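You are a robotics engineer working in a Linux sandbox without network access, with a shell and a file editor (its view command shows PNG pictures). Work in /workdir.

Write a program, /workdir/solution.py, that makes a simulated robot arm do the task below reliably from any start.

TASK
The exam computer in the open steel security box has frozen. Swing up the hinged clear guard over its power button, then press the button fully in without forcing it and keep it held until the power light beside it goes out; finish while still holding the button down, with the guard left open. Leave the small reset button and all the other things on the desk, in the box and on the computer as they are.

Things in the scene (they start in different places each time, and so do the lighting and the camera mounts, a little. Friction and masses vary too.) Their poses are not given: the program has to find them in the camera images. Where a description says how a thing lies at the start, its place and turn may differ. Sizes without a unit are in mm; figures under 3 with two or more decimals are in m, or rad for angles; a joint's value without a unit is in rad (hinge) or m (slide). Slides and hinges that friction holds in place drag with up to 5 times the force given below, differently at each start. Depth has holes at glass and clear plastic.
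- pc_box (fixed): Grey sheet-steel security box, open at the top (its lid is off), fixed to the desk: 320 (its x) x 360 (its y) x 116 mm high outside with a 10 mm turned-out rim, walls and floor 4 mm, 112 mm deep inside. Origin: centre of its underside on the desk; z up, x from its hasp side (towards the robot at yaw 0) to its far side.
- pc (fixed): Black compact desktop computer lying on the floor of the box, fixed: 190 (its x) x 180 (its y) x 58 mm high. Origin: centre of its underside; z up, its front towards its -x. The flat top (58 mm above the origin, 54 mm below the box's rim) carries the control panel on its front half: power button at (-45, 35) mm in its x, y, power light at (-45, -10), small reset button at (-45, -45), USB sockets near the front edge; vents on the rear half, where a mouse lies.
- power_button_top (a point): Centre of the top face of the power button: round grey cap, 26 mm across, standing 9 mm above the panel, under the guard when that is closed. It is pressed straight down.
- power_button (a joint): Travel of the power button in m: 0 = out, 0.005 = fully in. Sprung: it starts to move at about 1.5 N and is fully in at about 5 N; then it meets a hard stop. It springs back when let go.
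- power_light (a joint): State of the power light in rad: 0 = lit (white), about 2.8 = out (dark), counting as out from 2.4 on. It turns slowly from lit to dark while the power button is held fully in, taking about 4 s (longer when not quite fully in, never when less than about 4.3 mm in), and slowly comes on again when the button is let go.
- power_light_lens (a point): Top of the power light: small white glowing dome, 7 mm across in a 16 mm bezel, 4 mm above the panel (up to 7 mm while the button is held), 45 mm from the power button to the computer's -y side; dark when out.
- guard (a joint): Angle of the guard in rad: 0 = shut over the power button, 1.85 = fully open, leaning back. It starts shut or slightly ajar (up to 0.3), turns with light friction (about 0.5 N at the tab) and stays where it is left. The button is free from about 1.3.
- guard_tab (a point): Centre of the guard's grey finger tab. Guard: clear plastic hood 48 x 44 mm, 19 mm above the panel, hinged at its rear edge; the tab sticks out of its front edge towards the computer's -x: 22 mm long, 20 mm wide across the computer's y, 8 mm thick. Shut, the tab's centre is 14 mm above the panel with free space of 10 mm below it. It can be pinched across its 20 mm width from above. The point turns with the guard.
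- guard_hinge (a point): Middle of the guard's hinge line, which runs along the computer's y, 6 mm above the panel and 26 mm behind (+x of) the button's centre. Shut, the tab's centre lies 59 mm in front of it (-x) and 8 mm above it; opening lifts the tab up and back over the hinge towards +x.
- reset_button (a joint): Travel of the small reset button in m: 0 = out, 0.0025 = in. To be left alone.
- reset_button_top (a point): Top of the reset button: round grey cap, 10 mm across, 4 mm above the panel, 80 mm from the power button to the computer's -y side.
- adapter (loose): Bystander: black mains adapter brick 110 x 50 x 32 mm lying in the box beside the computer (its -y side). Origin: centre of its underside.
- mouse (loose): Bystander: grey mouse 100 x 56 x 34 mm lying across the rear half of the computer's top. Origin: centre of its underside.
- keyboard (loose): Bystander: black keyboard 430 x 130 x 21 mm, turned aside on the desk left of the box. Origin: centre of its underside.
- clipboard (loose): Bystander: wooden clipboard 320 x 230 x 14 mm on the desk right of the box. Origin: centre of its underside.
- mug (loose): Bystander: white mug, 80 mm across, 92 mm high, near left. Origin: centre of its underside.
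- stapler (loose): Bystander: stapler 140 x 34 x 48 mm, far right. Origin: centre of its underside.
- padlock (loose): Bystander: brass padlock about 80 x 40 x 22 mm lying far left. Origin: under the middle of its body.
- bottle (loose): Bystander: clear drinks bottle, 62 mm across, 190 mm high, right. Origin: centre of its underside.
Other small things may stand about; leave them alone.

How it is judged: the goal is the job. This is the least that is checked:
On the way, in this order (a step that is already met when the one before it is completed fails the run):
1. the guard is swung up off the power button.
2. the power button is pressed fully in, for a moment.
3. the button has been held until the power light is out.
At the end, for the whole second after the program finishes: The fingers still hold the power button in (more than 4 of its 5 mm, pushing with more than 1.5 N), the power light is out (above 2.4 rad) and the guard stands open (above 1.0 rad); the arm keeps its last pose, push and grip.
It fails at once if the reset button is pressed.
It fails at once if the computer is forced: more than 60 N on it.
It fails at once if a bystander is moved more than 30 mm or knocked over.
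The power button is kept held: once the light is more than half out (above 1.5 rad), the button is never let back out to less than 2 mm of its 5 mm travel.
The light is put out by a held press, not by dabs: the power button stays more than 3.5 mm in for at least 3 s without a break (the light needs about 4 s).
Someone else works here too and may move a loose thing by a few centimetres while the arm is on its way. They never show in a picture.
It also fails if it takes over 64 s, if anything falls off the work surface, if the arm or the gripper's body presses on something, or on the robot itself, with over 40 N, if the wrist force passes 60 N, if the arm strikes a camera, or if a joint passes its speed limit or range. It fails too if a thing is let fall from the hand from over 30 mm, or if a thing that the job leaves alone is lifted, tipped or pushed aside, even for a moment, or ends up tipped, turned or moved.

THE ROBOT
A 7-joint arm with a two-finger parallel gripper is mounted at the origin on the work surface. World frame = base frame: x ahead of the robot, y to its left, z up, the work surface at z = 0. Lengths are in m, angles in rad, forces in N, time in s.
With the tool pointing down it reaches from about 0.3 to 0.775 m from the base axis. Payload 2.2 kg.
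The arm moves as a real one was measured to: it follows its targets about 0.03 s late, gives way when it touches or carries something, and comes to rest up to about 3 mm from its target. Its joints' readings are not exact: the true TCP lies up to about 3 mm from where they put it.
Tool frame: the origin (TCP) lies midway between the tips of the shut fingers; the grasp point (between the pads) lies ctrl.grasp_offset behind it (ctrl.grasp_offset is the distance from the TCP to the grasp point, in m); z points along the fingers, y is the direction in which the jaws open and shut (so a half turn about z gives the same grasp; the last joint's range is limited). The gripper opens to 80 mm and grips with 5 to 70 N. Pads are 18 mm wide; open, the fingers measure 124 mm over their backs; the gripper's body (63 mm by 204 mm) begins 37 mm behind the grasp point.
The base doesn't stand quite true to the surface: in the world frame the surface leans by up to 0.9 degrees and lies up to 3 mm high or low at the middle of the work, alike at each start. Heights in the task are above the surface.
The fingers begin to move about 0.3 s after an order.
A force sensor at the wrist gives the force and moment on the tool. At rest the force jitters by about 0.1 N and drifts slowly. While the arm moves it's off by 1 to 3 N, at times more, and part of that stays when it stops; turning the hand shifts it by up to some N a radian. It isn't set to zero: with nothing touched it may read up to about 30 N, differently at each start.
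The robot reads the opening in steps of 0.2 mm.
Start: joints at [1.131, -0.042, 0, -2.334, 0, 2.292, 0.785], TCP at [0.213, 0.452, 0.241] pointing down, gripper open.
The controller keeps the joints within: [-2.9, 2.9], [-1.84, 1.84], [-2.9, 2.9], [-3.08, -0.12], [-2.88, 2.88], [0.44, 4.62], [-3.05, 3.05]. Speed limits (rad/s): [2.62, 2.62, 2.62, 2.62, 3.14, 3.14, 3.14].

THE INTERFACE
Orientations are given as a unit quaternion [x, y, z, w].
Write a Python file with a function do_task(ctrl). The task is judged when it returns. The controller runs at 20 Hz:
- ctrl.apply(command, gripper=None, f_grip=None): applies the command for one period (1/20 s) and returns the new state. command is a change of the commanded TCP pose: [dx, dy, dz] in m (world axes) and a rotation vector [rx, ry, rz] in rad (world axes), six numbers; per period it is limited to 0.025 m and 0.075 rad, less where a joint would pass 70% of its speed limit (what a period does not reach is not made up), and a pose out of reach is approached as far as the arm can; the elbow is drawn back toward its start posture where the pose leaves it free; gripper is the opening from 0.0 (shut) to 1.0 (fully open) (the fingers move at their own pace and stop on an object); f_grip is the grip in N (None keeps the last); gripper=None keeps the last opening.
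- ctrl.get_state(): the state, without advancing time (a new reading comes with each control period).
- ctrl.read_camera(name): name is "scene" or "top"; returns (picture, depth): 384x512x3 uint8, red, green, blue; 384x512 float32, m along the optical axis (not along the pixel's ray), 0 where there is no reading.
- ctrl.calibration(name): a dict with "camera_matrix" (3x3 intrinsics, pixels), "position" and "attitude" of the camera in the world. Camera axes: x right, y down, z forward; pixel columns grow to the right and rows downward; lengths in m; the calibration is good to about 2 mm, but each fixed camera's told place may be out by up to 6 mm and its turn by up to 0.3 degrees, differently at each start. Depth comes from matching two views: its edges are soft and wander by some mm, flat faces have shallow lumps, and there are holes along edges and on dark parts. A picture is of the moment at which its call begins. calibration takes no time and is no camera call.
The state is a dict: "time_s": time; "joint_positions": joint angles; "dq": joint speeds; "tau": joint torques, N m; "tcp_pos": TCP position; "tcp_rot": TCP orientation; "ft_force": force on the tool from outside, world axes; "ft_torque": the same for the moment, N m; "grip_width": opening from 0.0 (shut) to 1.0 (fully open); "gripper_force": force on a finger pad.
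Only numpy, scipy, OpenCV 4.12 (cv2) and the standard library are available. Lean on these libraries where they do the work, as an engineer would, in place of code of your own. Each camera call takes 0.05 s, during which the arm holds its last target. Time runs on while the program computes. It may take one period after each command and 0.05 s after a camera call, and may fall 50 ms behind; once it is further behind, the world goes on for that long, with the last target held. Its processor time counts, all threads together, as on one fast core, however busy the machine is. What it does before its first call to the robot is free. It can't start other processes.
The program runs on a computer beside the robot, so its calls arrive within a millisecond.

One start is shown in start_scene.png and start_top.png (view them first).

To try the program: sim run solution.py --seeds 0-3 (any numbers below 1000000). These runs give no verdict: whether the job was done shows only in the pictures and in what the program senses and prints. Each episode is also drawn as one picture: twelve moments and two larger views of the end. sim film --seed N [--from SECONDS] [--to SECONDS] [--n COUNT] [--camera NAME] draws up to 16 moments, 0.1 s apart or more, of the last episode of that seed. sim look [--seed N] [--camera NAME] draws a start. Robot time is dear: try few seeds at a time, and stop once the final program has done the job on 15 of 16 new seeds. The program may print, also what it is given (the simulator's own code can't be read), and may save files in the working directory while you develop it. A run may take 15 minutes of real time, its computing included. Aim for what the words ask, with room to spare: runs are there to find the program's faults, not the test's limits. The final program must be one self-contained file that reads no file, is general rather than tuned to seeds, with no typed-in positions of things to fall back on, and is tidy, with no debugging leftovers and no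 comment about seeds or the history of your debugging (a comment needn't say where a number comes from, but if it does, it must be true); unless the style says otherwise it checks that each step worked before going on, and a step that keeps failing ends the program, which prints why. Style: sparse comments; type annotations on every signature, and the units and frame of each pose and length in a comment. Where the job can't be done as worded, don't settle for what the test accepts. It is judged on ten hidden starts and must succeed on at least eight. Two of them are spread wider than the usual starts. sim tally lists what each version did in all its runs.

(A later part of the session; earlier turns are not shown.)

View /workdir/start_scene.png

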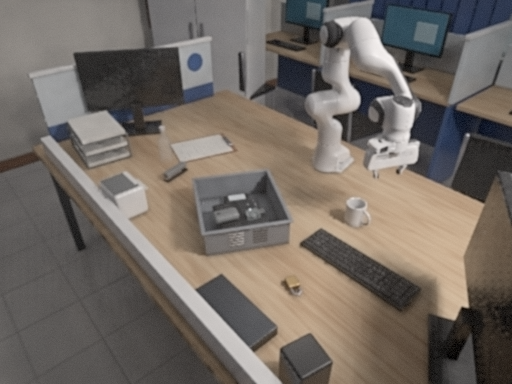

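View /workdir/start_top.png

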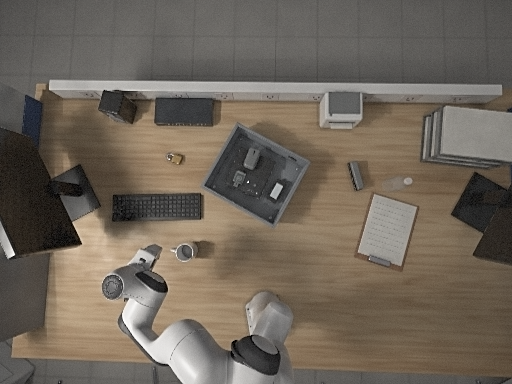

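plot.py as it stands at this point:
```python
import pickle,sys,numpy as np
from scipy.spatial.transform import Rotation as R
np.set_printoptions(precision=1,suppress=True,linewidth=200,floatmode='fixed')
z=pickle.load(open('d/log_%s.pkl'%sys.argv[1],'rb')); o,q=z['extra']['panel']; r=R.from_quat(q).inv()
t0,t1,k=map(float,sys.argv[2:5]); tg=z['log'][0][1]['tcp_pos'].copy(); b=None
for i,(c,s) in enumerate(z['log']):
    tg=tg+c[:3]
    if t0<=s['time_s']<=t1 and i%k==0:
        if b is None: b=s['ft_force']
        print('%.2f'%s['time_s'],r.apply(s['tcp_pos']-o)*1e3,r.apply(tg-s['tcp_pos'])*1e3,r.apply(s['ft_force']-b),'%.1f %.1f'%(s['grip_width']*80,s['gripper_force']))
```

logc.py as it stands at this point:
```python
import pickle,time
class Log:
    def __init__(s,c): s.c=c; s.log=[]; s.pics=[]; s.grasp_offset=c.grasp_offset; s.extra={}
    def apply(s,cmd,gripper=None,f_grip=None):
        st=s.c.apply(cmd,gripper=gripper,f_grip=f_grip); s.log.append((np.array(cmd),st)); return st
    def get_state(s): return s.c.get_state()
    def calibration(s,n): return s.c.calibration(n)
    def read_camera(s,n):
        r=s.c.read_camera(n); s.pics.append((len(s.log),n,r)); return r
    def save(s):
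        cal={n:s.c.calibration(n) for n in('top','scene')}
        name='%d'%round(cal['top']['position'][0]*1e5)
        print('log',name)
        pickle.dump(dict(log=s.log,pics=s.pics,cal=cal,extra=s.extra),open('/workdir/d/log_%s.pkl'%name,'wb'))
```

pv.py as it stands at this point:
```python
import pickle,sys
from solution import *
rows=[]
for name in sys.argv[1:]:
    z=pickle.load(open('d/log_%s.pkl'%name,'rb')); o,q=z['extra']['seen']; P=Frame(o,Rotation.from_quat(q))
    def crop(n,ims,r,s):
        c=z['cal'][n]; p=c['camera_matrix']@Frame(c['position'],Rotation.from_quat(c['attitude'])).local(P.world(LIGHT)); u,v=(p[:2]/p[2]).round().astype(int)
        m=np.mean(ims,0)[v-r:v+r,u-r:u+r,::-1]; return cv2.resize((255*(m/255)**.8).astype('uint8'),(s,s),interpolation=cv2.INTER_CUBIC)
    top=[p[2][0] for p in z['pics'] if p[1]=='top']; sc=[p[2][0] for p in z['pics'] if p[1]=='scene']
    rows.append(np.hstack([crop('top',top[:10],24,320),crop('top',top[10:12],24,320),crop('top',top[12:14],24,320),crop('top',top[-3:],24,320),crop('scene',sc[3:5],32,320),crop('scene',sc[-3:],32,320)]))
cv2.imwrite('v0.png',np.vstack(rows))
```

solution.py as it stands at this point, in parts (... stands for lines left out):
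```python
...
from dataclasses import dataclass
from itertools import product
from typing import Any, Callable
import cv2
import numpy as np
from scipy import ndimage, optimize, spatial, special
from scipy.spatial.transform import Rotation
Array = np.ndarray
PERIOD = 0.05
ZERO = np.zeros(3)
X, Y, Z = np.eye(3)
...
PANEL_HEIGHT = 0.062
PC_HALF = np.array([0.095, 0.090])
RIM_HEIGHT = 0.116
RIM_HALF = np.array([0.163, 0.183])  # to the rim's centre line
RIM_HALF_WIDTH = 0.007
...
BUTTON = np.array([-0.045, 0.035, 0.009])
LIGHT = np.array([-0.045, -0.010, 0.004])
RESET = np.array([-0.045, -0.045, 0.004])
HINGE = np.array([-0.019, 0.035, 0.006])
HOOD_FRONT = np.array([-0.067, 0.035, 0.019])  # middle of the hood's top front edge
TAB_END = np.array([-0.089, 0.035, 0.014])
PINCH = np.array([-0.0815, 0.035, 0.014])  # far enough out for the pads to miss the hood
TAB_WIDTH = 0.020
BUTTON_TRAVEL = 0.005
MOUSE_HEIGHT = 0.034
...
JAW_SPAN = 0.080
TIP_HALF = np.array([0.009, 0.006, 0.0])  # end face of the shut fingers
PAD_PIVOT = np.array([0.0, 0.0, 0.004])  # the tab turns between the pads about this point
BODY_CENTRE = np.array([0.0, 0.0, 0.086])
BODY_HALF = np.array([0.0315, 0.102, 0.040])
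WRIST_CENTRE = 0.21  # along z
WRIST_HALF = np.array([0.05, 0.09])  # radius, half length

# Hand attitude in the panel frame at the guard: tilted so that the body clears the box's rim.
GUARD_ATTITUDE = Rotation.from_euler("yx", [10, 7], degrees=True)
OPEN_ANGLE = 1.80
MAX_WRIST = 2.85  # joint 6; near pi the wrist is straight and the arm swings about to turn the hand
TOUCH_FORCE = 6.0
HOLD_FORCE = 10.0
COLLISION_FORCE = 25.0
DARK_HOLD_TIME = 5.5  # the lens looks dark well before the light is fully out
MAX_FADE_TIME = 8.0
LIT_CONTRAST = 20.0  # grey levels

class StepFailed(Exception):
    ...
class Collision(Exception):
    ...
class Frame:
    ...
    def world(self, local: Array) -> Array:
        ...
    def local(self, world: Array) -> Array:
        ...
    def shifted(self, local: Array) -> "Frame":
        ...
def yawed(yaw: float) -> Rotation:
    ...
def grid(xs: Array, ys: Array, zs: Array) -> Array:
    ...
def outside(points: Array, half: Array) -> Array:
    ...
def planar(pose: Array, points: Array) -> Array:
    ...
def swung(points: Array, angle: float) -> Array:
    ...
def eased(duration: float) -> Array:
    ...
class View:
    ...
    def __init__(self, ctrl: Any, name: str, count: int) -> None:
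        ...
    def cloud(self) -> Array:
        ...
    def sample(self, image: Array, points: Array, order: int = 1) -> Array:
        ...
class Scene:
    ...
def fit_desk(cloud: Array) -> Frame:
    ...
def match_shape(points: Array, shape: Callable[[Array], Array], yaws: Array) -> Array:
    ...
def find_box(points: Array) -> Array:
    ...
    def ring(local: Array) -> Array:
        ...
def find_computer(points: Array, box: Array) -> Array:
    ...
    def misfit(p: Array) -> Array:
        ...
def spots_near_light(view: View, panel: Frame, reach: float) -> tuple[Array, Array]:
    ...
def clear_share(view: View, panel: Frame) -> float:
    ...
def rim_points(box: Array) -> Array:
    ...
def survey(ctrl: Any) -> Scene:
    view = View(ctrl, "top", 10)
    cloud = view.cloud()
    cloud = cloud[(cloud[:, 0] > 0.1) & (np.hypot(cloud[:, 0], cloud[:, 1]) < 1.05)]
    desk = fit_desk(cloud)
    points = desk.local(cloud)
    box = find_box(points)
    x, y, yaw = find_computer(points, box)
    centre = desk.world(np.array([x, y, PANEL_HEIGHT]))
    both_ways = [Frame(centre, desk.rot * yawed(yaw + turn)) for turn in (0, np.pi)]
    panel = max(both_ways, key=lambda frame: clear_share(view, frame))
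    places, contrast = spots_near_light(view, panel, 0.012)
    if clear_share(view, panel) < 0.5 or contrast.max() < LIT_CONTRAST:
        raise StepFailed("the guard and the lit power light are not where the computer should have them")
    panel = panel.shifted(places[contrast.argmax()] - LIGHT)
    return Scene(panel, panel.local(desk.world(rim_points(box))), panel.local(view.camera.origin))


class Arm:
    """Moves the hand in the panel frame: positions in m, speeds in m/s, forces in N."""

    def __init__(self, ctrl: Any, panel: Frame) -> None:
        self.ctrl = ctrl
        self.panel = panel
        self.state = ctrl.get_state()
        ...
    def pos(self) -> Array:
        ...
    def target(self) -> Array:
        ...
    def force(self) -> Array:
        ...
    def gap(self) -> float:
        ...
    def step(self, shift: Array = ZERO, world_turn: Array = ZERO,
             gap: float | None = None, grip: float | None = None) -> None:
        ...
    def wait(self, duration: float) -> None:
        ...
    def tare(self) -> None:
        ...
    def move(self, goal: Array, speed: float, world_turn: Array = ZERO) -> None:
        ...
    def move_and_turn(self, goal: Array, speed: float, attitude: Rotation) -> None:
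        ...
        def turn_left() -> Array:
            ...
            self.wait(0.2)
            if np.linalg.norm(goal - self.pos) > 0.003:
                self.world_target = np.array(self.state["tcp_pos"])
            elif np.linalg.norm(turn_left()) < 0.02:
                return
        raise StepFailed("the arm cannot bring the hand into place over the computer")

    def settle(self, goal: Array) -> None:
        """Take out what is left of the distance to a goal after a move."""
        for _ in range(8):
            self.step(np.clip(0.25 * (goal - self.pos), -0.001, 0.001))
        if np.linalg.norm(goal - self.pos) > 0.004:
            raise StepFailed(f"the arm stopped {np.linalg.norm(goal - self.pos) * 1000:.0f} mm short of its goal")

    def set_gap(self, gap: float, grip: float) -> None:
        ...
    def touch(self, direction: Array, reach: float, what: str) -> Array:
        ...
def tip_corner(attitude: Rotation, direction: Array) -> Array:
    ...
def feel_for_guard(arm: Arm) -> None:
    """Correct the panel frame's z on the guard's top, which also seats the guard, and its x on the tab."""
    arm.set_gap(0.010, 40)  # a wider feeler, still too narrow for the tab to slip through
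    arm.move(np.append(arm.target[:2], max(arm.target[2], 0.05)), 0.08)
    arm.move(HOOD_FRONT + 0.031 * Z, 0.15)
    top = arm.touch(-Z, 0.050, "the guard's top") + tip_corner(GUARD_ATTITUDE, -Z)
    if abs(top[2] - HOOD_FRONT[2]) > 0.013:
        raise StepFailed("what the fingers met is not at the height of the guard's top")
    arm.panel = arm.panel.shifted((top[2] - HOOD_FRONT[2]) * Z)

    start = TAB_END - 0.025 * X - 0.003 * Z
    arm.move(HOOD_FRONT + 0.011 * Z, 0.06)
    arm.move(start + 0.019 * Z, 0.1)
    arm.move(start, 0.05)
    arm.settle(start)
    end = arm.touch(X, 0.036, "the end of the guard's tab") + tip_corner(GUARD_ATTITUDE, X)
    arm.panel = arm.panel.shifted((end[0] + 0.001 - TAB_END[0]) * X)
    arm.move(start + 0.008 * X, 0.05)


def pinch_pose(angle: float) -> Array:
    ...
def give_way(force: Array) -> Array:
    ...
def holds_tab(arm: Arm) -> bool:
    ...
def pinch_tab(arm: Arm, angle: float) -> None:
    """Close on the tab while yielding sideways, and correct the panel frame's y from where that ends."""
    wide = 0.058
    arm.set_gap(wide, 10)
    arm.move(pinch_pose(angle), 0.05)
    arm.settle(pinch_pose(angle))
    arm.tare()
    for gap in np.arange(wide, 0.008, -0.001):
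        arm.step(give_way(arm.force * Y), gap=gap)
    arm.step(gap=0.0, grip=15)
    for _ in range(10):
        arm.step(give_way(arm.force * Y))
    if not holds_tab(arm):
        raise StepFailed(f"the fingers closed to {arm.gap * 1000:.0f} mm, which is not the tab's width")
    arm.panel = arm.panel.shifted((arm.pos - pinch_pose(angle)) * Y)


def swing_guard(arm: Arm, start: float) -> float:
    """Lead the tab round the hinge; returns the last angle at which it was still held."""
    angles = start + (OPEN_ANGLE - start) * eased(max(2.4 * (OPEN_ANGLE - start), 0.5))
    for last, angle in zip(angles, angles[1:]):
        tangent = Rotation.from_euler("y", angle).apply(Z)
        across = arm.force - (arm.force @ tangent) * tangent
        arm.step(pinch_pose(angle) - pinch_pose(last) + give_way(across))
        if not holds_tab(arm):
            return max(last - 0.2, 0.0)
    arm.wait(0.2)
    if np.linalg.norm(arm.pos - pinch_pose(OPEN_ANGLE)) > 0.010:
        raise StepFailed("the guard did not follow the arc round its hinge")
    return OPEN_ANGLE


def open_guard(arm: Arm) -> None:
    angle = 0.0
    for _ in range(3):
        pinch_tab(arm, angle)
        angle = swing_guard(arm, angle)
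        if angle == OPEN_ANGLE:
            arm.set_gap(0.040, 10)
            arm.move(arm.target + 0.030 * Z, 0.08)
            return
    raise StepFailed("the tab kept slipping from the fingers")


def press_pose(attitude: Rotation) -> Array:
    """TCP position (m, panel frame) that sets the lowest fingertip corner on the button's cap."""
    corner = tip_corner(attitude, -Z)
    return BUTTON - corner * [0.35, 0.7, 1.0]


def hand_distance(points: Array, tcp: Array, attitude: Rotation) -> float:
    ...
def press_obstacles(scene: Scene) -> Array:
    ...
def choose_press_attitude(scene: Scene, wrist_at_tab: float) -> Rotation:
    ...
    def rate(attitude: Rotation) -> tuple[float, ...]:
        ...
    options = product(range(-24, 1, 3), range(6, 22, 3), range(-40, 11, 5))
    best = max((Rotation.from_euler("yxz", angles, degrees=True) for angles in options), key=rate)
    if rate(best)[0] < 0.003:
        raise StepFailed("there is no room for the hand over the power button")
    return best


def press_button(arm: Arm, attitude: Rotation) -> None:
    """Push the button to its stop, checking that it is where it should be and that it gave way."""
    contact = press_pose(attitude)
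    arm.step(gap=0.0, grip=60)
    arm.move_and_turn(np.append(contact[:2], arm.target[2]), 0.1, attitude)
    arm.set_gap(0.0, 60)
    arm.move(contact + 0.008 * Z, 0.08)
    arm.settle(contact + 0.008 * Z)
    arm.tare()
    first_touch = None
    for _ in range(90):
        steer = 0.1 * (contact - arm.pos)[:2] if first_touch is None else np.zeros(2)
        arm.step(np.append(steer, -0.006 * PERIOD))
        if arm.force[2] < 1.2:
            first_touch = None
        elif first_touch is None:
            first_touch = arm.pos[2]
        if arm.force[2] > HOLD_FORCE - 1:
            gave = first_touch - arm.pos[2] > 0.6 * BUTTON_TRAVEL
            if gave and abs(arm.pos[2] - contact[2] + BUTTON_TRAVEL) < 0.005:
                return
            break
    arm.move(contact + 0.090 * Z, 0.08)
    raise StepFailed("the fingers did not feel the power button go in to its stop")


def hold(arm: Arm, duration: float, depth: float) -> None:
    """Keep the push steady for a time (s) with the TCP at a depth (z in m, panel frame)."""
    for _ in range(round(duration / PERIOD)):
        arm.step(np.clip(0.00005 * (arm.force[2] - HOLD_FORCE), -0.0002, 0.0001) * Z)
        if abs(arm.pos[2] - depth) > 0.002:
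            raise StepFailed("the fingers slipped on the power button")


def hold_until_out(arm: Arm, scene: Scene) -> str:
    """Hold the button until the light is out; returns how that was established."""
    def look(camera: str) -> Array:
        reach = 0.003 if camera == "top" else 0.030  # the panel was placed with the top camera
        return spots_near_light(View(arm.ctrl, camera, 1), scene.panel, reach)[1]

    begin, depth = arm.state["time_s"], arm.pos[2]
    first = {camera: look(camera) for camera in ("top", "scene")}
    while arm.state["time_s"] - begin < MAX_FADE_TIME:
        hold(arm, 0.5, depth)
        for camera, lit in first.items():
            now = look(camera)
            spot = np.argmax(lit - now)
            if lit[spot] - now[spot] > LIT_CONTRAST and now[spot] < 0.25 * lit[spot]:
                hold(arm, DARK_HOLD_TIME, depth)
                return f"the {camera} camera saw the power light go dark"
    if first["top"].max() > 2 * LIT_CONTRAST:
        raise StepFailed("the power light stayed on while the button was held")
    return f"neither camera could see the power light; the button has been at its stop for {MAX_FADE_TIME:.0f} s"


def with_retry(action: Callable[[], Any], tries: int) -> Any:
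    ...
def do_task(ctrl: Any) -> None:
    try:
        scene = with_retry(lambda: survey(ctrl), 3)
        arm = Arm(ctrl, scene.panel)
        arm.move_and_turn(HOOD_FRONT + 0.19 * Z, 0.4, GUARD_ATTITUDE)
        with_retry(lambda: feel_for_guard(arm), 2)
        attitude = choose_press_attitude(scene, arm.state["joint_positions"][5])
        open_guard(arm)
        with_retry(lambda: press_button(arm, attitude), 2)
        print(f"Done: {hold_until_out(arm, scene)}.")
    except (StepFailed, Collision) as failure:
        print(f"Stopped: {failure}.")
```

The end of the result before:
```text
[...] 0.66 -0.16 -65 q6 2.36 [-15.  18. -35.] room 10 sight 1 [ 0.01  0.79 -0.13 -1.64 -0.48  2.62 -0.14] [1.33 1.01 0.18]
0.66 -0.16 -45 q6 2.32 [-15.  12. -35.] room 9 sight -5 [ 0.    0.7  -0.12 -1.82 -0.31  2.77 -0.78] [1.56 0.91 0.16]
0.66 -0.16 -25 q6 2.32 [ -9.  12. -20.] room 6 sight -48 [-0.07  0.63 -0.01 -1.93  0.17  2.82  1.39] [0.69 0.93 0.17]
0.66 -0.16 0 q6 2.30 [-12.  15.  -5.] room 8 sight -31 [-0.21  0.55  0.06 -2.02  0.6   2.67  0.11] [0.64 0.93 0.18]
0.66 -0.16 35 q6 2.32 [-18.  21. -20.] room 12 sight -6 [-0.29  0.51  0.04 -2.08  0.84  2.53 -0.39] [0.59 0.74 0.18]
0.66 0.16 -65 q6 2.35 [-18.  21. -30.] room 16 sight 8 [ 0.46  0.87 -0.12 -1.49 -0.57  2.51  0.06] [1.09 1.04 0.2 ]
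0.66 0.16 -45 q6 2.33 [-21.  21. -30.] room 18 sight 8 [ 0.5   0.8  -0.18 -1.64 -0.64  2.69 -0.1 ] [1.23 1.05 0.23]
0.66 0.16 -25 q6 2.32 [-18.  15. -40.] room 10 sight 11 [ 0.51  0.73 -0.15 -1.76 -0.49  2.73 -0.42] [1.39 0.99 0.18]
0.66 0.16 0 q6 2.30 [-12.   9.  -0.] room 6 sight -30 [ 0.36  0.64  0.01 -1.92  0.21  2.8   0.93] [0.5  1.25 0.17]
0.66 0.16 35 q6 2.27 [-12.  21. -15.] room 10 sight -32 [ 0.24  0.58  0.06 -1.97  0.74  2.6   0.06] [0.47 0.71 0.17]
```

```bash
cd /workdir; sh mk.sh; sim run dev.py --seeds 0,2,4,5,6,7 || sim run dev.py --seeds 2-7
```

```text
seed 0: ran (40.38 s, 0.28 s of it while the program computed)
  peaks (forces smoothed over 0.04 s; joint_speed as a share of its limit): {'wrist_N': 11.14, 'joint_speed': 0.28}
  printed:
    at [0.514 0.062 0.059] yaw 3.4
    att [ -9.  15. -10.] q6 2.58 room 6.2
    t 19.2 pinch corr [-4.7 -2.8 -0.4] gap 20.1 [-0.1 -1.  -0.1]
    t 23.7 swing 1.8 [-1.7 -0.4  2.2] gap 20.3 [-2.5  0.1  1.6]
    t 30.9 press [-0.2 -0.1 -4.9] [-4.5 -1.   9.3] [-0.12  0.3   0.37 -2.55  0.75  3.04  0.41]
    Done: the scene camera saw the power light go dark.
    light [114, 2, 53, 2, 46, 2, 16]
    end force [-4.7 -0.9 10.1]
    log 44158
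seed 2: ran (41.41 s, 0.16 s of it while the program computed)
  peaks (forces smoothed over 0.04 s; joint_speed as a share of its limit): {'wrist_N': 11.63, 'joint_speed': 0.51}
  printed:
    at [ 0.596 -0.1    0.062] yaw -48.7
    att [-15.  12. -40.] q6 2.57 room 7.3
    t 19.7 pinch corr [-2.5 -7.6 -0.9] gap 20.1 [-0.3 -1.1  0.1]
    t 24.2 swing 1.8 [-1.6 -0.4  1.1] gap 20.3 [-3.4  0.   1.9]
    t 32.7 press [ 0.  -0.  -5.7] [-3.3 -2.9  9.6] [ 0.26  0.51 -0.34 -2.21 -0.42  2.88 -0.4 ]
    Done: the top camera saw the power light go dark.
    light [93, 90, 20, 24]
    end force [-4.  -3.5 10. ]
    log 43563
seed 4: ran (41.01 s, 0.16 s of it while the program computed)
  peaks (forces smoothed over 0.04 s; joint_speed as a share of its limit): {'wrist_N': 11.7, 'joint_speed': 0.26}
  printed:
    at [ 0.577 -0.164  0.058] yaw -1.7
    att [ -9.  21. -10.] q6 2.42 room 6.8
    t 19.8 pinch corr [ 3.6 -2.9  3.2] gap 20.1 [ 0.4 -1.2 -0.9]
    t 24.4 swing 1.8 [-2.3  1.4  2.4] gap 20.3 [-3.5  0.4  1.7]
    t 31.6 press [ 0.1 -0.  -3.5] [-4.2  0.6  9.1] [-0.56  0.44  0.29 -2.24  0.62  2.72  0.15]
    Done: the scene camera saw the power light go dark.
    light [84, 12, 28, 12, 24, 13, 18]
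    end force [-5.1  0.7 10. ]
    log 42525
seed 5: stopped at 42.36 s: the program stopped with an error, or used up its computing time (42.36 s, 0.16 s of it while the program computed)
  peaks (forces smoothed over 0.04 s; joint_speed as a share of its limit): {'wrist_N': 11.26, 'joint_speed': 0.39}
  printed:
    Traceback (most recent call last):
      File "/workdir/dev.py", line 602, in do_task
        L.save()
        ~~~~~~^^
      File "/workdir/dev.py", line 577, in save
        pickle.dump(dict(log=s.log,pics=s.pics,cal=cal,extra=s.extra),open('/workdir/d/log_%s.pkl'%name,'wb'))
        ~~~~~~~~~~~^^^^^^^^^^^^^^^^^^^^^^^^^^^^^^^^^^^^^^^^^^^^^^^^^^^^^^^^^^^^^^^^^^^^^^^^^^^^^^^^^^^^^^^^^^^
    OSError: [Errno 27] File too large
    at [0.535 0.045 0.057] yaw -29.5
    att [ -9.  12. -20.] q6 2.64 room 6.1
    t 20.4 pinch corr [ 1.5 -2.1  2.1] gap 20.1 [-0.6 -1.   2.1]
    t 25.0 swing 1.8 [-1.7  1.   2.3] gap 20.3 [-2.9  0.6  1.9]
    t 32.6 press [ 0.   0.  -5.3] [-3.2 -2.9  9.8] [ 0.29  0.38 -0.11 -2.46 -0.1   3.08 -1.18]
    Done: neither camera could see the power light; the button has been at its stop for 8 s.
    light [108, 13, 25, 12, 26, 15, 25, 13, 25, 13, 25, 14, 25, 14, 26, 14, 25, 11, 26, 13, 25, 12, 25, 13, 26, 13, 25, 13, 25, 14, 25]
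    end force [-3.7 -3.3 10. ]
    log 43408
seed 6: ran (40.18 s, 0.18 s of it while the program computed)
  peaks (forces smoothed over 0.04 s; joint_speed as a share of its limit): {'wrist_N': 11.1, 'joint_speed': 0.29}
  printed:
    at [0.489 0.127 0.06 ] yaw 42.2
    att [ -9.  21. -10.] q6 2.54 room 6.8
    t 19.0 pinch corr [ 2.5 -0.2 -1.3] gap 20.1 [-0.1 -0.8  0.1]
    t 23.6 swing 1.8 [-1.5 -0.1  2.3] gap 20.1 [-2.5 -0.5  1.8]
    t 30.8 press [-0.  -0.  -3.8] [-3.2  1.1  9.1] [ 0.05  0.27  0.18 -2.5   0.78  2.66 -0.24]
    Done: the scene camera saw the power light go dark.
    light [100, 0, 91, 0, 68, -1, 37]
    end force [-4.6  1.8 10. ]
    log 46126
seed 7: ran (41.27 s, 0.17 s of it while the program computed)
  peaks (forces smoothed over 0.04 s; joint_speed as a share of its limit): {'wrist_N': 11.33, 'joint_speed': 0.32}
  printed:
    at [0.579 0.191 0.061] yaw 11.0
    att [ -9.  15. -10.] q6 2.46 room 6.2
    t 20.0 pinch corr [ 4.   0.9 -3.7] gap 20.1 [ 1.5  1.  -0.6]
    t 24.5 swing 1.8 [-2.  -1.8  2.7] gap 20.1 [-3.  -0.4  1.4]
    t 31.9 press [-0.2 -0.1 -4.9] [-4.7 -1.2  9.2] [ 0.13  0.48  0.26 -2.26  0.3   2.94  0.85]
    Done: the scene camera saw the power light go dark.
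    light [91, 3, 61, -1, 36, -2, 19]
    end force [-5.4 -1.5 10.2]
    log 42089
seed 0 drawn, picture: /workdir/pics/film_15_0.png
seed 2 drawn, picture: /workdir/pics/film_15_2.png
seed 4 drawn, picture: /workdir/pics/film_15_4.png
seed 5 drawn, picture: /workdir/pics/film_15_5.png
seed 6 drawn, picture: /workdir/pics/film_15_6.png
seed 7 drawn, picture: /workdir/pics/film_15_7.png
6 run
```

```bash
cd /workdir; python3 - <<'E'
s=open('logc.py').read()
s=s.replace("s.pics.append((len(s.log),n,r))","s.pics.append((len(s.log),n,(r[0],None)))").replace("pics=s.pics,","pics=s.pics[:15]+s.pics[-6:],")
open('logc.py','w').write(s)
s=open('pv.py').read()
s=s.replace("crop('top',top[10:12],24,320),crop('top',top[12:14],24,320),crop('top',top[-3:],24,320),crop('scene',sc[3:5],32,320)","crop('top',top[10:11],24,320),crop('top',top[-3:],24,320),crop('scene',sc[:3],32,320),crop('scene',sc[3:4],32,320)")
open('pv.py','w').write(s)
E
python3 pv.py 44158 43563 42525 46126 42089; python3 plot.py 42525 29.3 33 2;python3 plot.py 46126 28.5 32 2; python3 plot.py 42089 29.5 33 2
```

View /workdir/v0.png

View /workdir/pics/film_15_5.png

```text
29.36 [-41.7  37.4  18.7] [ 0.7 -1.0 -0.7] [0.0 0.0 0.0] 0.4 0.0
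29.46 [-41.7  37.4  18.2] [ 0.8 -1.0 -0.7] [ 0.1 -0.2  0.2] 0.4 0.0
29.56 [-41.8  37.5  17.6] [ 0.8 -1.0 -0.8] [-0.1 -0.3  0.1] 0.4 0.0
29.66 [-41.8  37.5  17.0] [ 0.9 -1.0 -0.8] [ 0.1 -0.0 -0.2] 0.4 0.0
29.76 [-41.8  37.5  16.4] [ 0.9 -1.0 -0.8] [-0.1 -0.5  0.1] 0.4 0.0
29.86 [-41.7  37.4  15.8] [ 0.9 -1.0 -0.8] [ 0.0 -0.2  0.3] 0.4 0.0
29.96 [-41.7  37.4  15.2] [ 0.9 -1.0 -0.8] [ 0.1 -0.2  0.2] 0.4 0.0
30.06 [-41.7  37.4  14.6] [ 0.9 -1.0 -0.8] [-0.1 -0.2  0.9] 0.4 0.4
30.16 [-41.6  37.4  14.5] [ 0.8 -1.0 -1.3] [-0.7 -0.0  1.6] 0.4 0.7
30.26 [-41.6  37.4  14.2] [ 0.8 -1.0 -1.6] [-0.4  0.4  1.6] 0.4 0.8
30.36 [-41.6  37.4  13.5] [ 0.8 -1.0 -1.5] [-0.6  0.7  1.7] 0.4 1.0
30.46 [-41.6  37.4  13.1] [ 0.8 -1.0 -1.6] [-0.5  0.3  2.3] 0.4 1.1
30.56 [-41.6  37.4  12.7] [ 0.8 -1.0 -1.8] [-0.8  0.4  2.6] 0.4 1.3
30.66 [-41.6  37.4  12.2] [ 0.8 -1.0 -2.0] [-0.9  0.6  2.8] 0.4 1.4
30.76 [-41.6  37.4  11.7] [ 0.8 -1.0 -2.1] [-1.1  0.4  3.4] 0.4 1.6
30.86 [-41.6  37.4  11.2] [ 0.8 -1.0 -2.2] [-1.2  0.7  3.8] 0.4 1.8
30.96 [-41.6  37.4  10.8] [ 0.8 -1.0 -2.3] [-1.1  0.5  3.6] 0.4 1.9
31.06 [-41.6  37.4  10.3] [ 0.8 -1.0 -2.5] [-1.5  0.7  4.1] 0.4 2.1
31.16 [-41.6  37.4   9.8] [ 0.8 -1.0 -2.6] [-1.3  0.4  4.6] 0.4 2.2
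31.26 [-41.6  37.4   9.3] [ 0.8 -1.0 -2.7] [-1.7  0.1  4.9] 0.4 2.4
31.36 [-41.6  37.4   9.2] [ 0.8 -1.0 -3.1] [-2.7  0.3  6.2] 0.4 3.0
31.46 [-41.6  37.4   9.1] [ 0.8 -1.0 -3.6] [-3.2  0.4  7.5] 0.4 3.7
31.56 [-41.6  37.4   9.0] [ 0.8 -1.0 -4.2] [-4.0  0.4  8.9] 0.4 4.4
31.76 [-41.6  37.4   8.9] [ 0.8 -1.0 -4.5] [-4.3  0.5  9.6] 0.4 4.8
31.86 [-41.6  37.4   8.9] [ 0.8 -1.0 -4.5] [-4.5  0.4  9.8] 0.4 4.9
31.96 [-41.5  37.4   8.9] [ 0.8 -1.0 -4.6] [-4.6  0.5 10.0] 0.4 5.0
32.06 [-41.5  37.4   8.9] [ 0.7 -1.0 -4.6] [-5.0  0.4 10.0] 0.4 5.0
32.16 [-41.5  37.4   8.9] [ 0.7 -1.0 -4.6] [-5.1  0.5 10.1] 0.4 5.1
32.36 [-41.5  37.4   8.9] [ 0.7 -1.0 -4.7] [-5.0  0.5 10.1] 0.4 5.1
32.46 [-41.5  37.4   8.9] [ 0.7 -1.0 -4.7] [-5.1  0.5 10.2] 0.4 5.1
32.56 [-41.5  37.4   8.9] [ 0.7 -1.0 -4.7] [-5.1  0.4 10.2] 0.4 5.1
32.66 [-41.5  37.4   8.9] [ 0.7 -1.0 -4.7] [-5.1  0.6 10.1] 0.4 5.1
32.76 [-41.5  37.4   8.9] [ 0.7 -1.0 -4.7] [-5.1  0.6 10.3] 0.4 5.2
32.96 [-41.5  37.4   8.9] [ 0.7 -1.0 -4.7] [-5.2  0.3 10.5] 0.4 5.2
28.58 [-41.6  37.6  18.8] [-0.1 -0.8 -1.0] [0.0 0.0 0.0] 0.4 0.0
28.68 [-41.7  37.6  18.3] [-0.0 -0.8 -1.0] [-0.1  0.0 -0.2] 0.4 0.0
28.78 [-41.8  37.6  17.8] [ 0.1 -0.9 -1.1] [ 0.4  0.1 -0.2] 0.4 0.0
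28.88 [-41.9  37.6  17.1] [ 0.2 -0.9 -1.0] [-0.0  0.0 -0.2] 0.4 0.0
28.98 [-41.8  37.6  16.5] [ 0.2 -0.9 -1.0] [ 0.0  0.4 -0.2] 0.4 0.0
29.08 [-41.7  37.5  15.9] [ 0.2 -0.9 -1.0] [-0.2  0.3 -0.2] 0.4 0.0
29.18 [-41.7  37.5  15.3] [ 0.2 -0.9 -1.0] [-0.1 -0.1 -0.2] 0.4 0.0
29.28 [-41.7  37.5  14.7] [ 0.2 -0.8 -1.0] [-0.2 -0.0 -0.1] 0.4 0.0
29.38 [-41.7  37.4  14.2] [ 0.2 -0.8 -1.2] [-0.4  0.4  1.1] 0.4 0.6
29.48 [-41.7  37.4  14.0] [ 0.2 -0.8 -1.6] [-0.5  0.3  1.8] 0.4 0.7
29.58 [-41.7  37.4  13.6] [ 0.2 -0.8 -1.7] [-0.1  0.3  1.8] 0.4 0.9
29.68 [-41.7  37.4  13.0] [ 0.2 -0.8 -1.7] [-0.4  0.5  1.9] 0.4 1.1
29.78 [-41.7  37.4  12.5] [ 0.2 -0.8 -1.8] [-0.7  0.1  2.5] 0.4 1.2
29.88 [-41.7  37.4  12.1] [ 0.2 -0.8 -2.0] [-0.6  0.7  2.9] 0.4 1.4
29.98 [-41.7  37.4  11.6] [ 0.2 -0.8 -2.1] [-0.7  0.5  3.6] 0.4 1.5
30.08 [-41.7  37.4  11.1] [ 0.2 -0.8 -2.2] [-0.7  0.8  3.3] 0.4 1.7
30.18 [-41.7  37.4  10.6] [ 0.2 -0.8 -2.3] [-1.0  1.1  3.8] 0.4 1.9
30.28 [-41.7  37.4  10.1] [ 0.2 -0.8 -2.4] [-0.9  0.6  4.7] 0.4 2.0
30.38 [-41.7  37.4   9.6] [ 0.2 -0.8 -2.5] [-1.6  0.7  4.6] 0.4 2.2
30.48 [-41.7  37.4   9.1] [ 0.2 -0.8 -2.7] [-1.4  0.9  5.0] 0.4 2.3
30.58 [-41.7  37.4   8.8] [ 0.2 -0.8 -2.9] [-2.4  1.2  7.2] 0.4 3.4
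30.68 [-41.7  37.4   8.7] [ 0.2 -0.8 -3.5] [-2.3  1.5  7.8] 0.4 3.8
30.78 [-41.6  37.4   8.6] [ 0.2 -0.8 -4.0] [-3.1  1.4  9.3] 0.4 4.5
30.98 [-41.6  37.4   8.6] [ 0.1 -0.8 -4.1] [-3.4  1.5  9.6] 0.4 4.7
31.08 [-41.6  37.4   8.6] [ 0.1 -0.8 -4.1] [-3.7  1.7  9.9] 0.4 4.8
31.18 [-41.6  37.4   8.6] [ 0.1 -0.8 -4.1] [-4.2  1.6 10.2] 0.4 4.9
31.28 [-41.6  37.4   8.6] [ 0.1 -0.8 -4.1] [-4.3  1.8 10.3] 0.4 4.9
31.38 [-41.6  37.4   8.6] [ 0.1 -0.8 -4.1] [-4.4  1.8 10.1] 0.4 4.9
31.58 [-41.6  37.4   8.6] [ 0.1 -0.8 -4.1] [-4.7  1.7 10.1] 0.4 5.0
31.68 [-41.6  37.4   8.6] [ 0.1 -0.8 -4.1] [-4.3  1.7 10.0] 0.4 5.0
31.78 [-41.6  37.4   8.6] [ 0.1 -0.8 -4.1] [-4.6  1.8 10.2] 0.4 5.0
31.88 [-41.6  37.4   8.6] [ 0.1 -0.8 -4.2] [-4.5  1.9 10.3] 0.4 5.0
31.98 [-41.6  37.4   8.6] [ 0.1 -0.8 -4.1] [-4.5  2.1 10.1] 0.4 5.0
29.57 [-41.6  37.7  17.5] [ 0.2 -0.3 -0.8] [0.0 0.0 0.0] 0.4 0.0
29.67 [-41.6  37.7  16.9] [ 0.3 -0.3 -0.8] [-0.4 -0.1 -0.1] 0.4 0.0
29.77 [-41.7  37.6  16.3] [ 0.3 -0.3 -0.8] [-0.4 -0.1  0.0] 0.4 0.0
29.87 [-41.7  37.6  15.6] [ 0.4 -0.2 -0.7] [-0.4  0.1 -0.5] 0.4 0.0
29.97 [-41.8  37.6  15.0] [ 0.4 -0.2 -0.8] [-0.2  0.0  0.2] 0.4 0.0
30.07 [-41.8  37.6  14.4] [ 0.5 -0.2 -0.8] [ 0.0  0.3 -0.0] 0.4 0.0
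30.17 [-41.9  37.6  13.8] [ 0.6 -0.2 -0.7] [-0.3 -0.1  0.2] 0.4 0.0
30.27 [-41.9  37.6  13.2] [ 0.7 -0.2 -0.7] [-0.3  0.1  0.3] 0.4 0.0
30.37 [-41.9  37.6  12.7] [ 0.7 -0.2 -0.8] [-0.7 -0.1  0.6] 0.4 0.5
30.47 [-41.8  37.6  12.5] [ 0.7 -0.2 -1.3] [-0.9  0.1  1.6] 0.4 0.7
30.57 [-41.9  37.6  12.2] [ 0.8 -0.2 -1.5] [-0.8 -0.1  1.7] 0.4 0.8
30.67 [-41.9  37.6  11.6] [ 0.8 -0.2 -1.5] [-1.1  0.1  2.1] 0.4 1.0
30.77 [-41.9  37.6  11.1] [ 0.8 -0.2 -1.6] [-1.5  0.1  2.4] 0.4 1.2
30.87 [-41.9  37.6  10.7] [ 0.8 -0.2 -1.8] [-1.4 -0.2  2.6] 0.4 1.3
30.97 [-41.9  37.6  10.2] [ 0.8 -0.2 -1.9] [-1.5 -0.2  2.6] 0.4 1.5
31.07 [-41.9  37.6   9.7] [ 0.8 -0.2 -2.0] [-1.3 -0.3  3.2] 0.4 1.6
31.17 [-41.9  37.6   9.2] [ 0.8 -0.2 -2.1] [-1.7 -0.4  3.6] 0.4 1.8
31.27 [-41.9  37.6   8.8] [ 0.8 -0.2 -2.3] [-1.7 -0.3  3.9] 0.4 1.9
31.37 [-41.9  37.6   8.3] [ 0.8 -0.2 -2.4] [-1.9 -0.4  4.4] 0.4 2.1
31.47 [-41.9  37.6   7.8] [ 0.8 -0.2 -2.5] [-1.8 -0.4  4.5] 0.4 2.3
31.57 [-41.9  37.6   7.3] [ 0.8 -0.2 -2.7] [-2.1 -0.4  4.8] 0.4 2.4
31.67 [-41.8  37.6   7.2] [ 0.7 -0.2 -3.2] [-3.5 -0.8  6.4] 0.4 3.1
31.77 [-41.8  37.6   7.1] [ 0.7 -0.2 -3.7] [-3.8 -0.9  7.8] 0.4 3.8
31.87 [-41.8  37.6   7.0] [ 0.7 -0.2 -4.2] [-4.8 -1.0  9.2] 0.4 4.6
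32.07 [-41.8  37.6   7.0] [ 0.7 -0.2 -4.2] [-5.2 -1.2  9.6] 0.4 4.7
32.17 [-41.8  37.6   7.0] [ 0.7 -0.2 -4.2] [-5.4 -1.1  9.7] 0.4 4.8
32.27 [-41.8  37.6   7.0] [ 0.7 -0.2 -4.3] [-5.3 -1.2  9.8] 0.4 4.8
32.37 [-41.8  37.6   7.0] [ 0.7 -0.2 -4.3] [-5.5 -1.1  9.9] 0.4 4.9
32.47 [-41.8  37.6   7.0] [ 0.7 -0.2 -4.3] [-5.3 -1.0  9.7] 0.4 4.9
32.67 [-41.8  37.6   7.0] [ 0.7 -0.2 -4.3] [-5.5 -1.2 10.0] 0.4 4.9
32.77 [-41.8  37.6   7.0] [ 0.7 -0.2 -4.3] [-5.5 -1.0  9.8] 0.4 4.9
32.87 [-41.8  37.6   7.0] [ 0.7 -0.2 -4.3] [-5.4 -1.0  9.9] 0.4 4.9
32.97 [-41.8  37.6   7.0] [ 0.7 -0.2 -4.3] [-5.3 -1.1 10.0] 0.4 4.9
```

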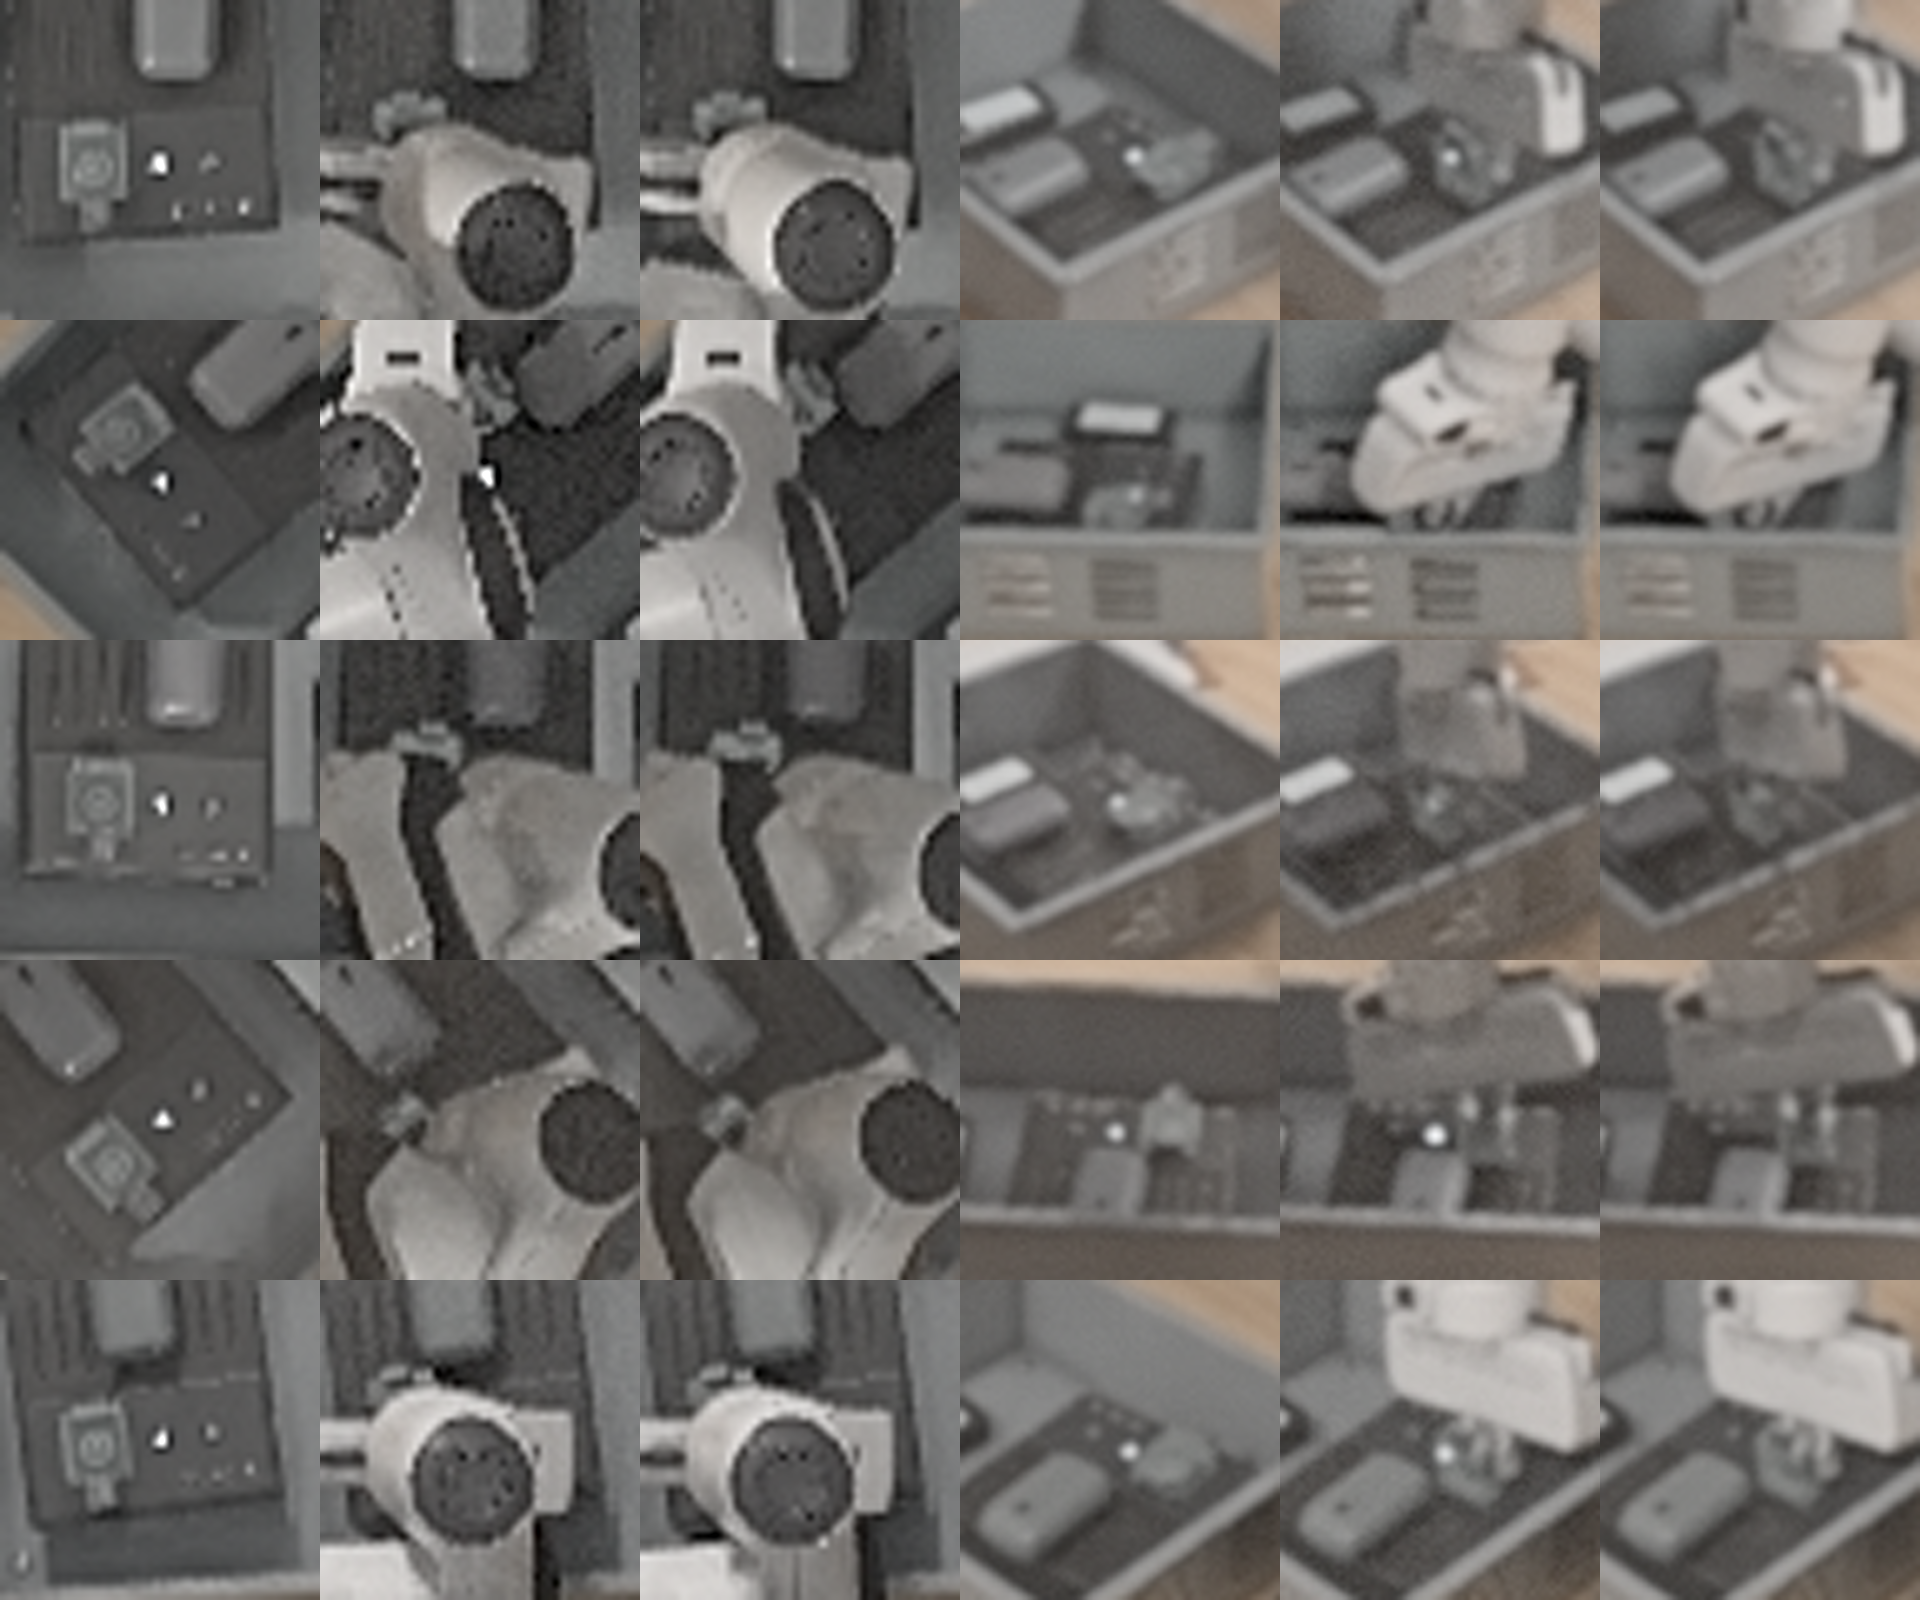

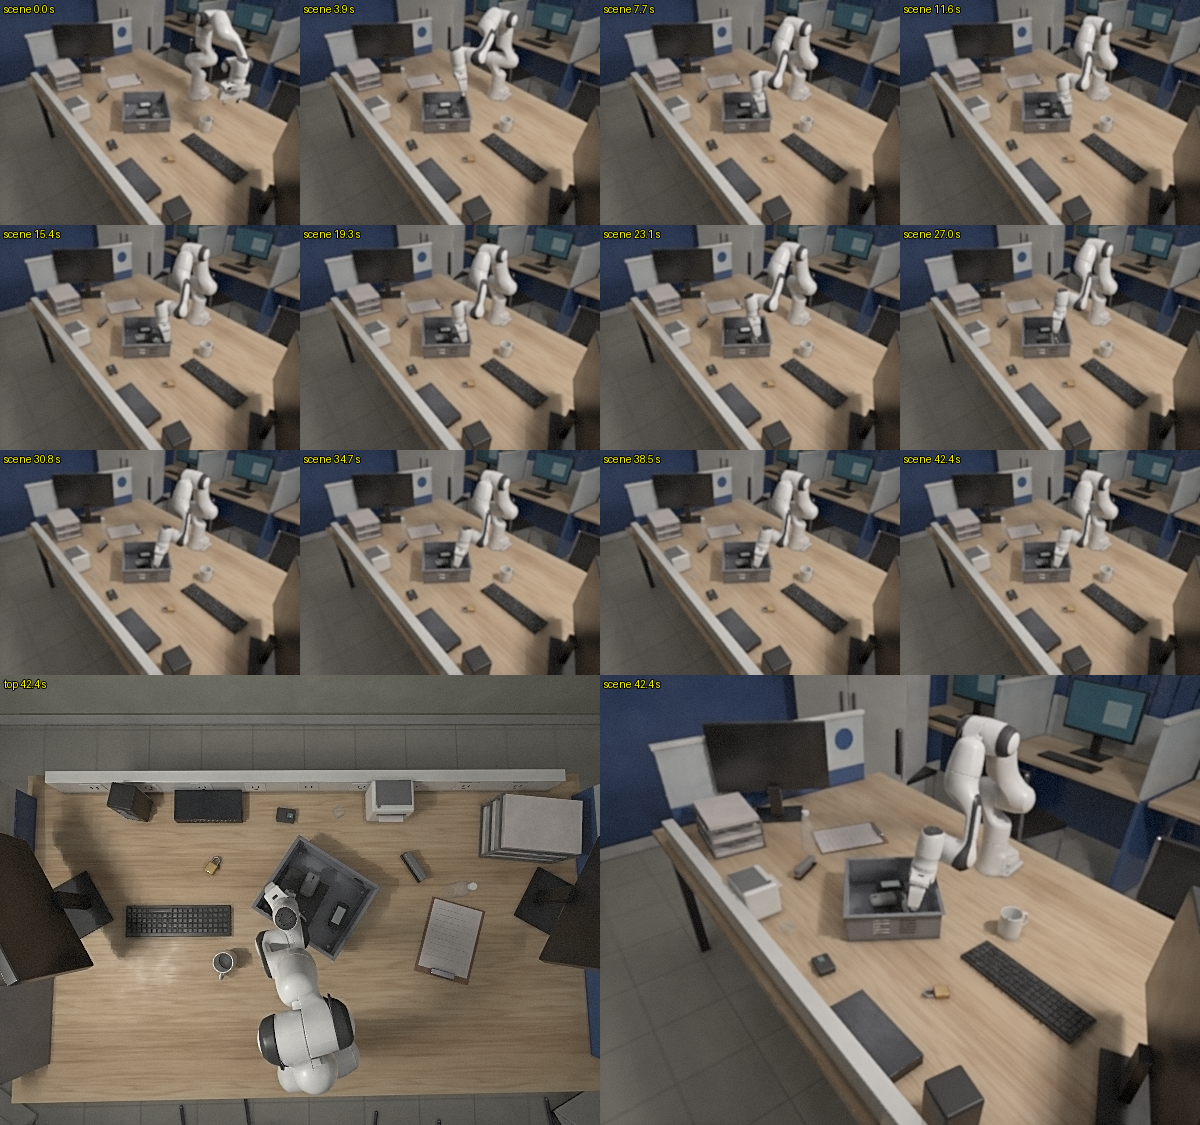

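```bash
cd /workdir; python3 - <<'E'
s=open('solution.py').read()
def rep(a,b):
    global s
    assert s.count(a)==1,a
    s=s.replace(a,b)
rep('TOUCH_FORCE = 6.0','TOUCH_FORCE = 8.0')
rep('''    arm.set_gap(0.010, 40)  # a wider feeler, still too narrow for the tab to slip through
    arm.move(np.append(arm.target[:2], max(arm.target[2], 0.05)), 0.08)
    arm.move(HOOD_FRONT + 0.031 * Z, 0.15)
''','''    above = HOOD_FRONT + 0.031 * Z
    if arm.target[2] < above[2]:
        arm.move(np.append(arm.target[:2], above[2]), 0.08)
    arm.set_gap(0.010, 40)  # a wider feeler, still too narrow for the tab to slip through
    arm.move(above, 0.15)
''')
rep('''        raise StepFailed(f"the fingers closed to {arm.gap * 1000:.0f} mm, which is not the tab's width")
''','''        missed = arm.gap
        arm.set_gap(wide, 10)
        raise StepFailed(f"the fingers closed to {missed * 1000:.0f} mm, which is not the tab's width")
''')
rep('''def swing_guard(''','''def take_tab(arm: Arm) -> None:
    feel_for_guard(arm)
    pinch_tab(arm, 0.0)


def swing_guard(''')
a=s.index('def open_guard'); b=s.index('def press_pose')
s=s[:a]+'''def open_guard(arm: Arm) -> None:
    """Swing the held tab up, pinching it again if it slips, then let go and rise clear of it."""
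    angle = swing_guard(arm, 0.0)
    if angle < OPEN_ANGLE:
        print("Trying again: the tab slipped from the fingers")
        pinch_tab(arm, angle)
        if swing_guard(arm, angle) < OPEN_ANGLE:
            raise StepFailed("the tab kept slipping from the fingers")
    arm.set_gap(0.040, 10)
    arm.move(arm.target + 0.030 * Z, 0.08)


'''+s[b:]
rep('''        with_retry(lambda: feel_for_guard(arm), 2)''','''        with_retry(lambda: take_tab(arm), 2)''')
rep('''        arm.step(np.clip(0.00005 * (arm.force[2] - HOLD_FORCE), -0.0002, 0.0001) * Z)
''','''        push = np.clip(0.00005 * (arm.force[2] - HOLD_FORCE), -0.0002, 0.0001) * Z
        arm.step(push + 0.2 * give_way(arm.force * [1, 1, 0]))
''')
rep('''def press_button(arm: Arm, attitude: Rotation) -> None:
    """Push the button to its stop, checking that it is where it should be and that it gave way."""''','''def press_button(arm: Arm, attitude: Rotation) -> float:
    """Push the button to its stop; returns how far (m) it gave way."""''')
rep('''            gave = first_touch - arm.pos[2] > 0.6 * BUTTON_TRAVEL
            if gave and abs(arm.pos[2] - contact[2] + BUTTON_TRAVEL) < 0.005:
                return
''','''            travel = first_touch - arm.pos[2]
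            if travel > 0.8 * BUTTON_TRAVEL and abs(arm.pos[2] - contact[2] + BUTTON_TRAVEL) < 0.005:
                return travel
''')
rep('''        with_retry(lambda: press_button(arm, attitude), 2)
        print(f"Done: {hold_until_out(arm, scene)}.")
''','''        travel = with_retry(lambda: press_button(arm, attitude), 2)
        evidence = hold_until_out(arm, scene)
        print(f"Done: the button went in {travel * 1000:.1f} mm and is held with {arm.force[2]:.1f} N; {evidence}.")
''')
rep('the button has been at its stop for {MAX','it was held at the stop for {MAX')
rep("neither camera could see the power light; it was held at the stop for {MAX_FADE_TIME:.0f} s","neither camera could see the power light, so the hold was timed ({MAX_FADE_TIME:.0f} s)")
rep('''    def settle(self, goal: Array) -> None:''','''    def settle(self, goal: Array) -> None:''')
rep('''    """Moves the hand in the panel frame: positions in m, speeds in m/s, forces in N."""''','''    """Moves the hand. Positions and gaps in m, speeds in m/s, forces in N; panel frame unless named world."""''')
open('solution.py','w').write(s)
E
sim run solution.py --seeds 100-103
```

```text
seed 100: ran (39.15 s, 0.15 s of it while the program computed)
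  peaks (forces smoothed over 0.04 s; joint_speed as a share of its limit): {'wrist_N': 11.01, 'joint_speed': 0.29}
  printed:
    Done: the button went in 5.3 mm and is held with 10.0 N; the scene camera saw the power light go dark.
seed 101: ran (38.7 s, 0.15 s of it while the program computed)
  peaks (forces smoothed over 0.04 s; joint_speed as a share of its limit): {'wrist_N': 11.15, 'joint_speed': 0.26}
  printed:
    Done: the button went in 5.4 mm and is held with 10.0 N; the scene camera saw the power light go dark.
seed 102: ran (38.36 s, 0.11 s of it while the program computed)
  peaks (forces smoothed over 0.04 s; joint_speed as a share of its limit): {'wrist_N': 10.86, 'joint_speed': 0.29}
  printed:
    Done: the button went in 5.5 mm and is held with 9.9 N; the scene camera saw the power light go dark.
seed 103: ran (38.88 s, 0.18 s of it while the program computed)
  peaks (forces smoothed over 0.04 s; joint_speed as a share of its limit): {'wrist_N': 10.74, 'joint_speed': 0.35}
  printed:
    Done: the button went in 5.5 mm and is held with 9.9 N; the scene camera saw the power light go dark.
seed 100 drawn, picture: /workdir/pics/film_19_100.png
seed 101 drawn, picture: /workdir/pics/film_19_101.png
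seed 102 drawn, picture: /workdir/pics/film_19_102.png
seed 103 drawn, picture: /workdir/pics/film_19_103.png
4 run
```

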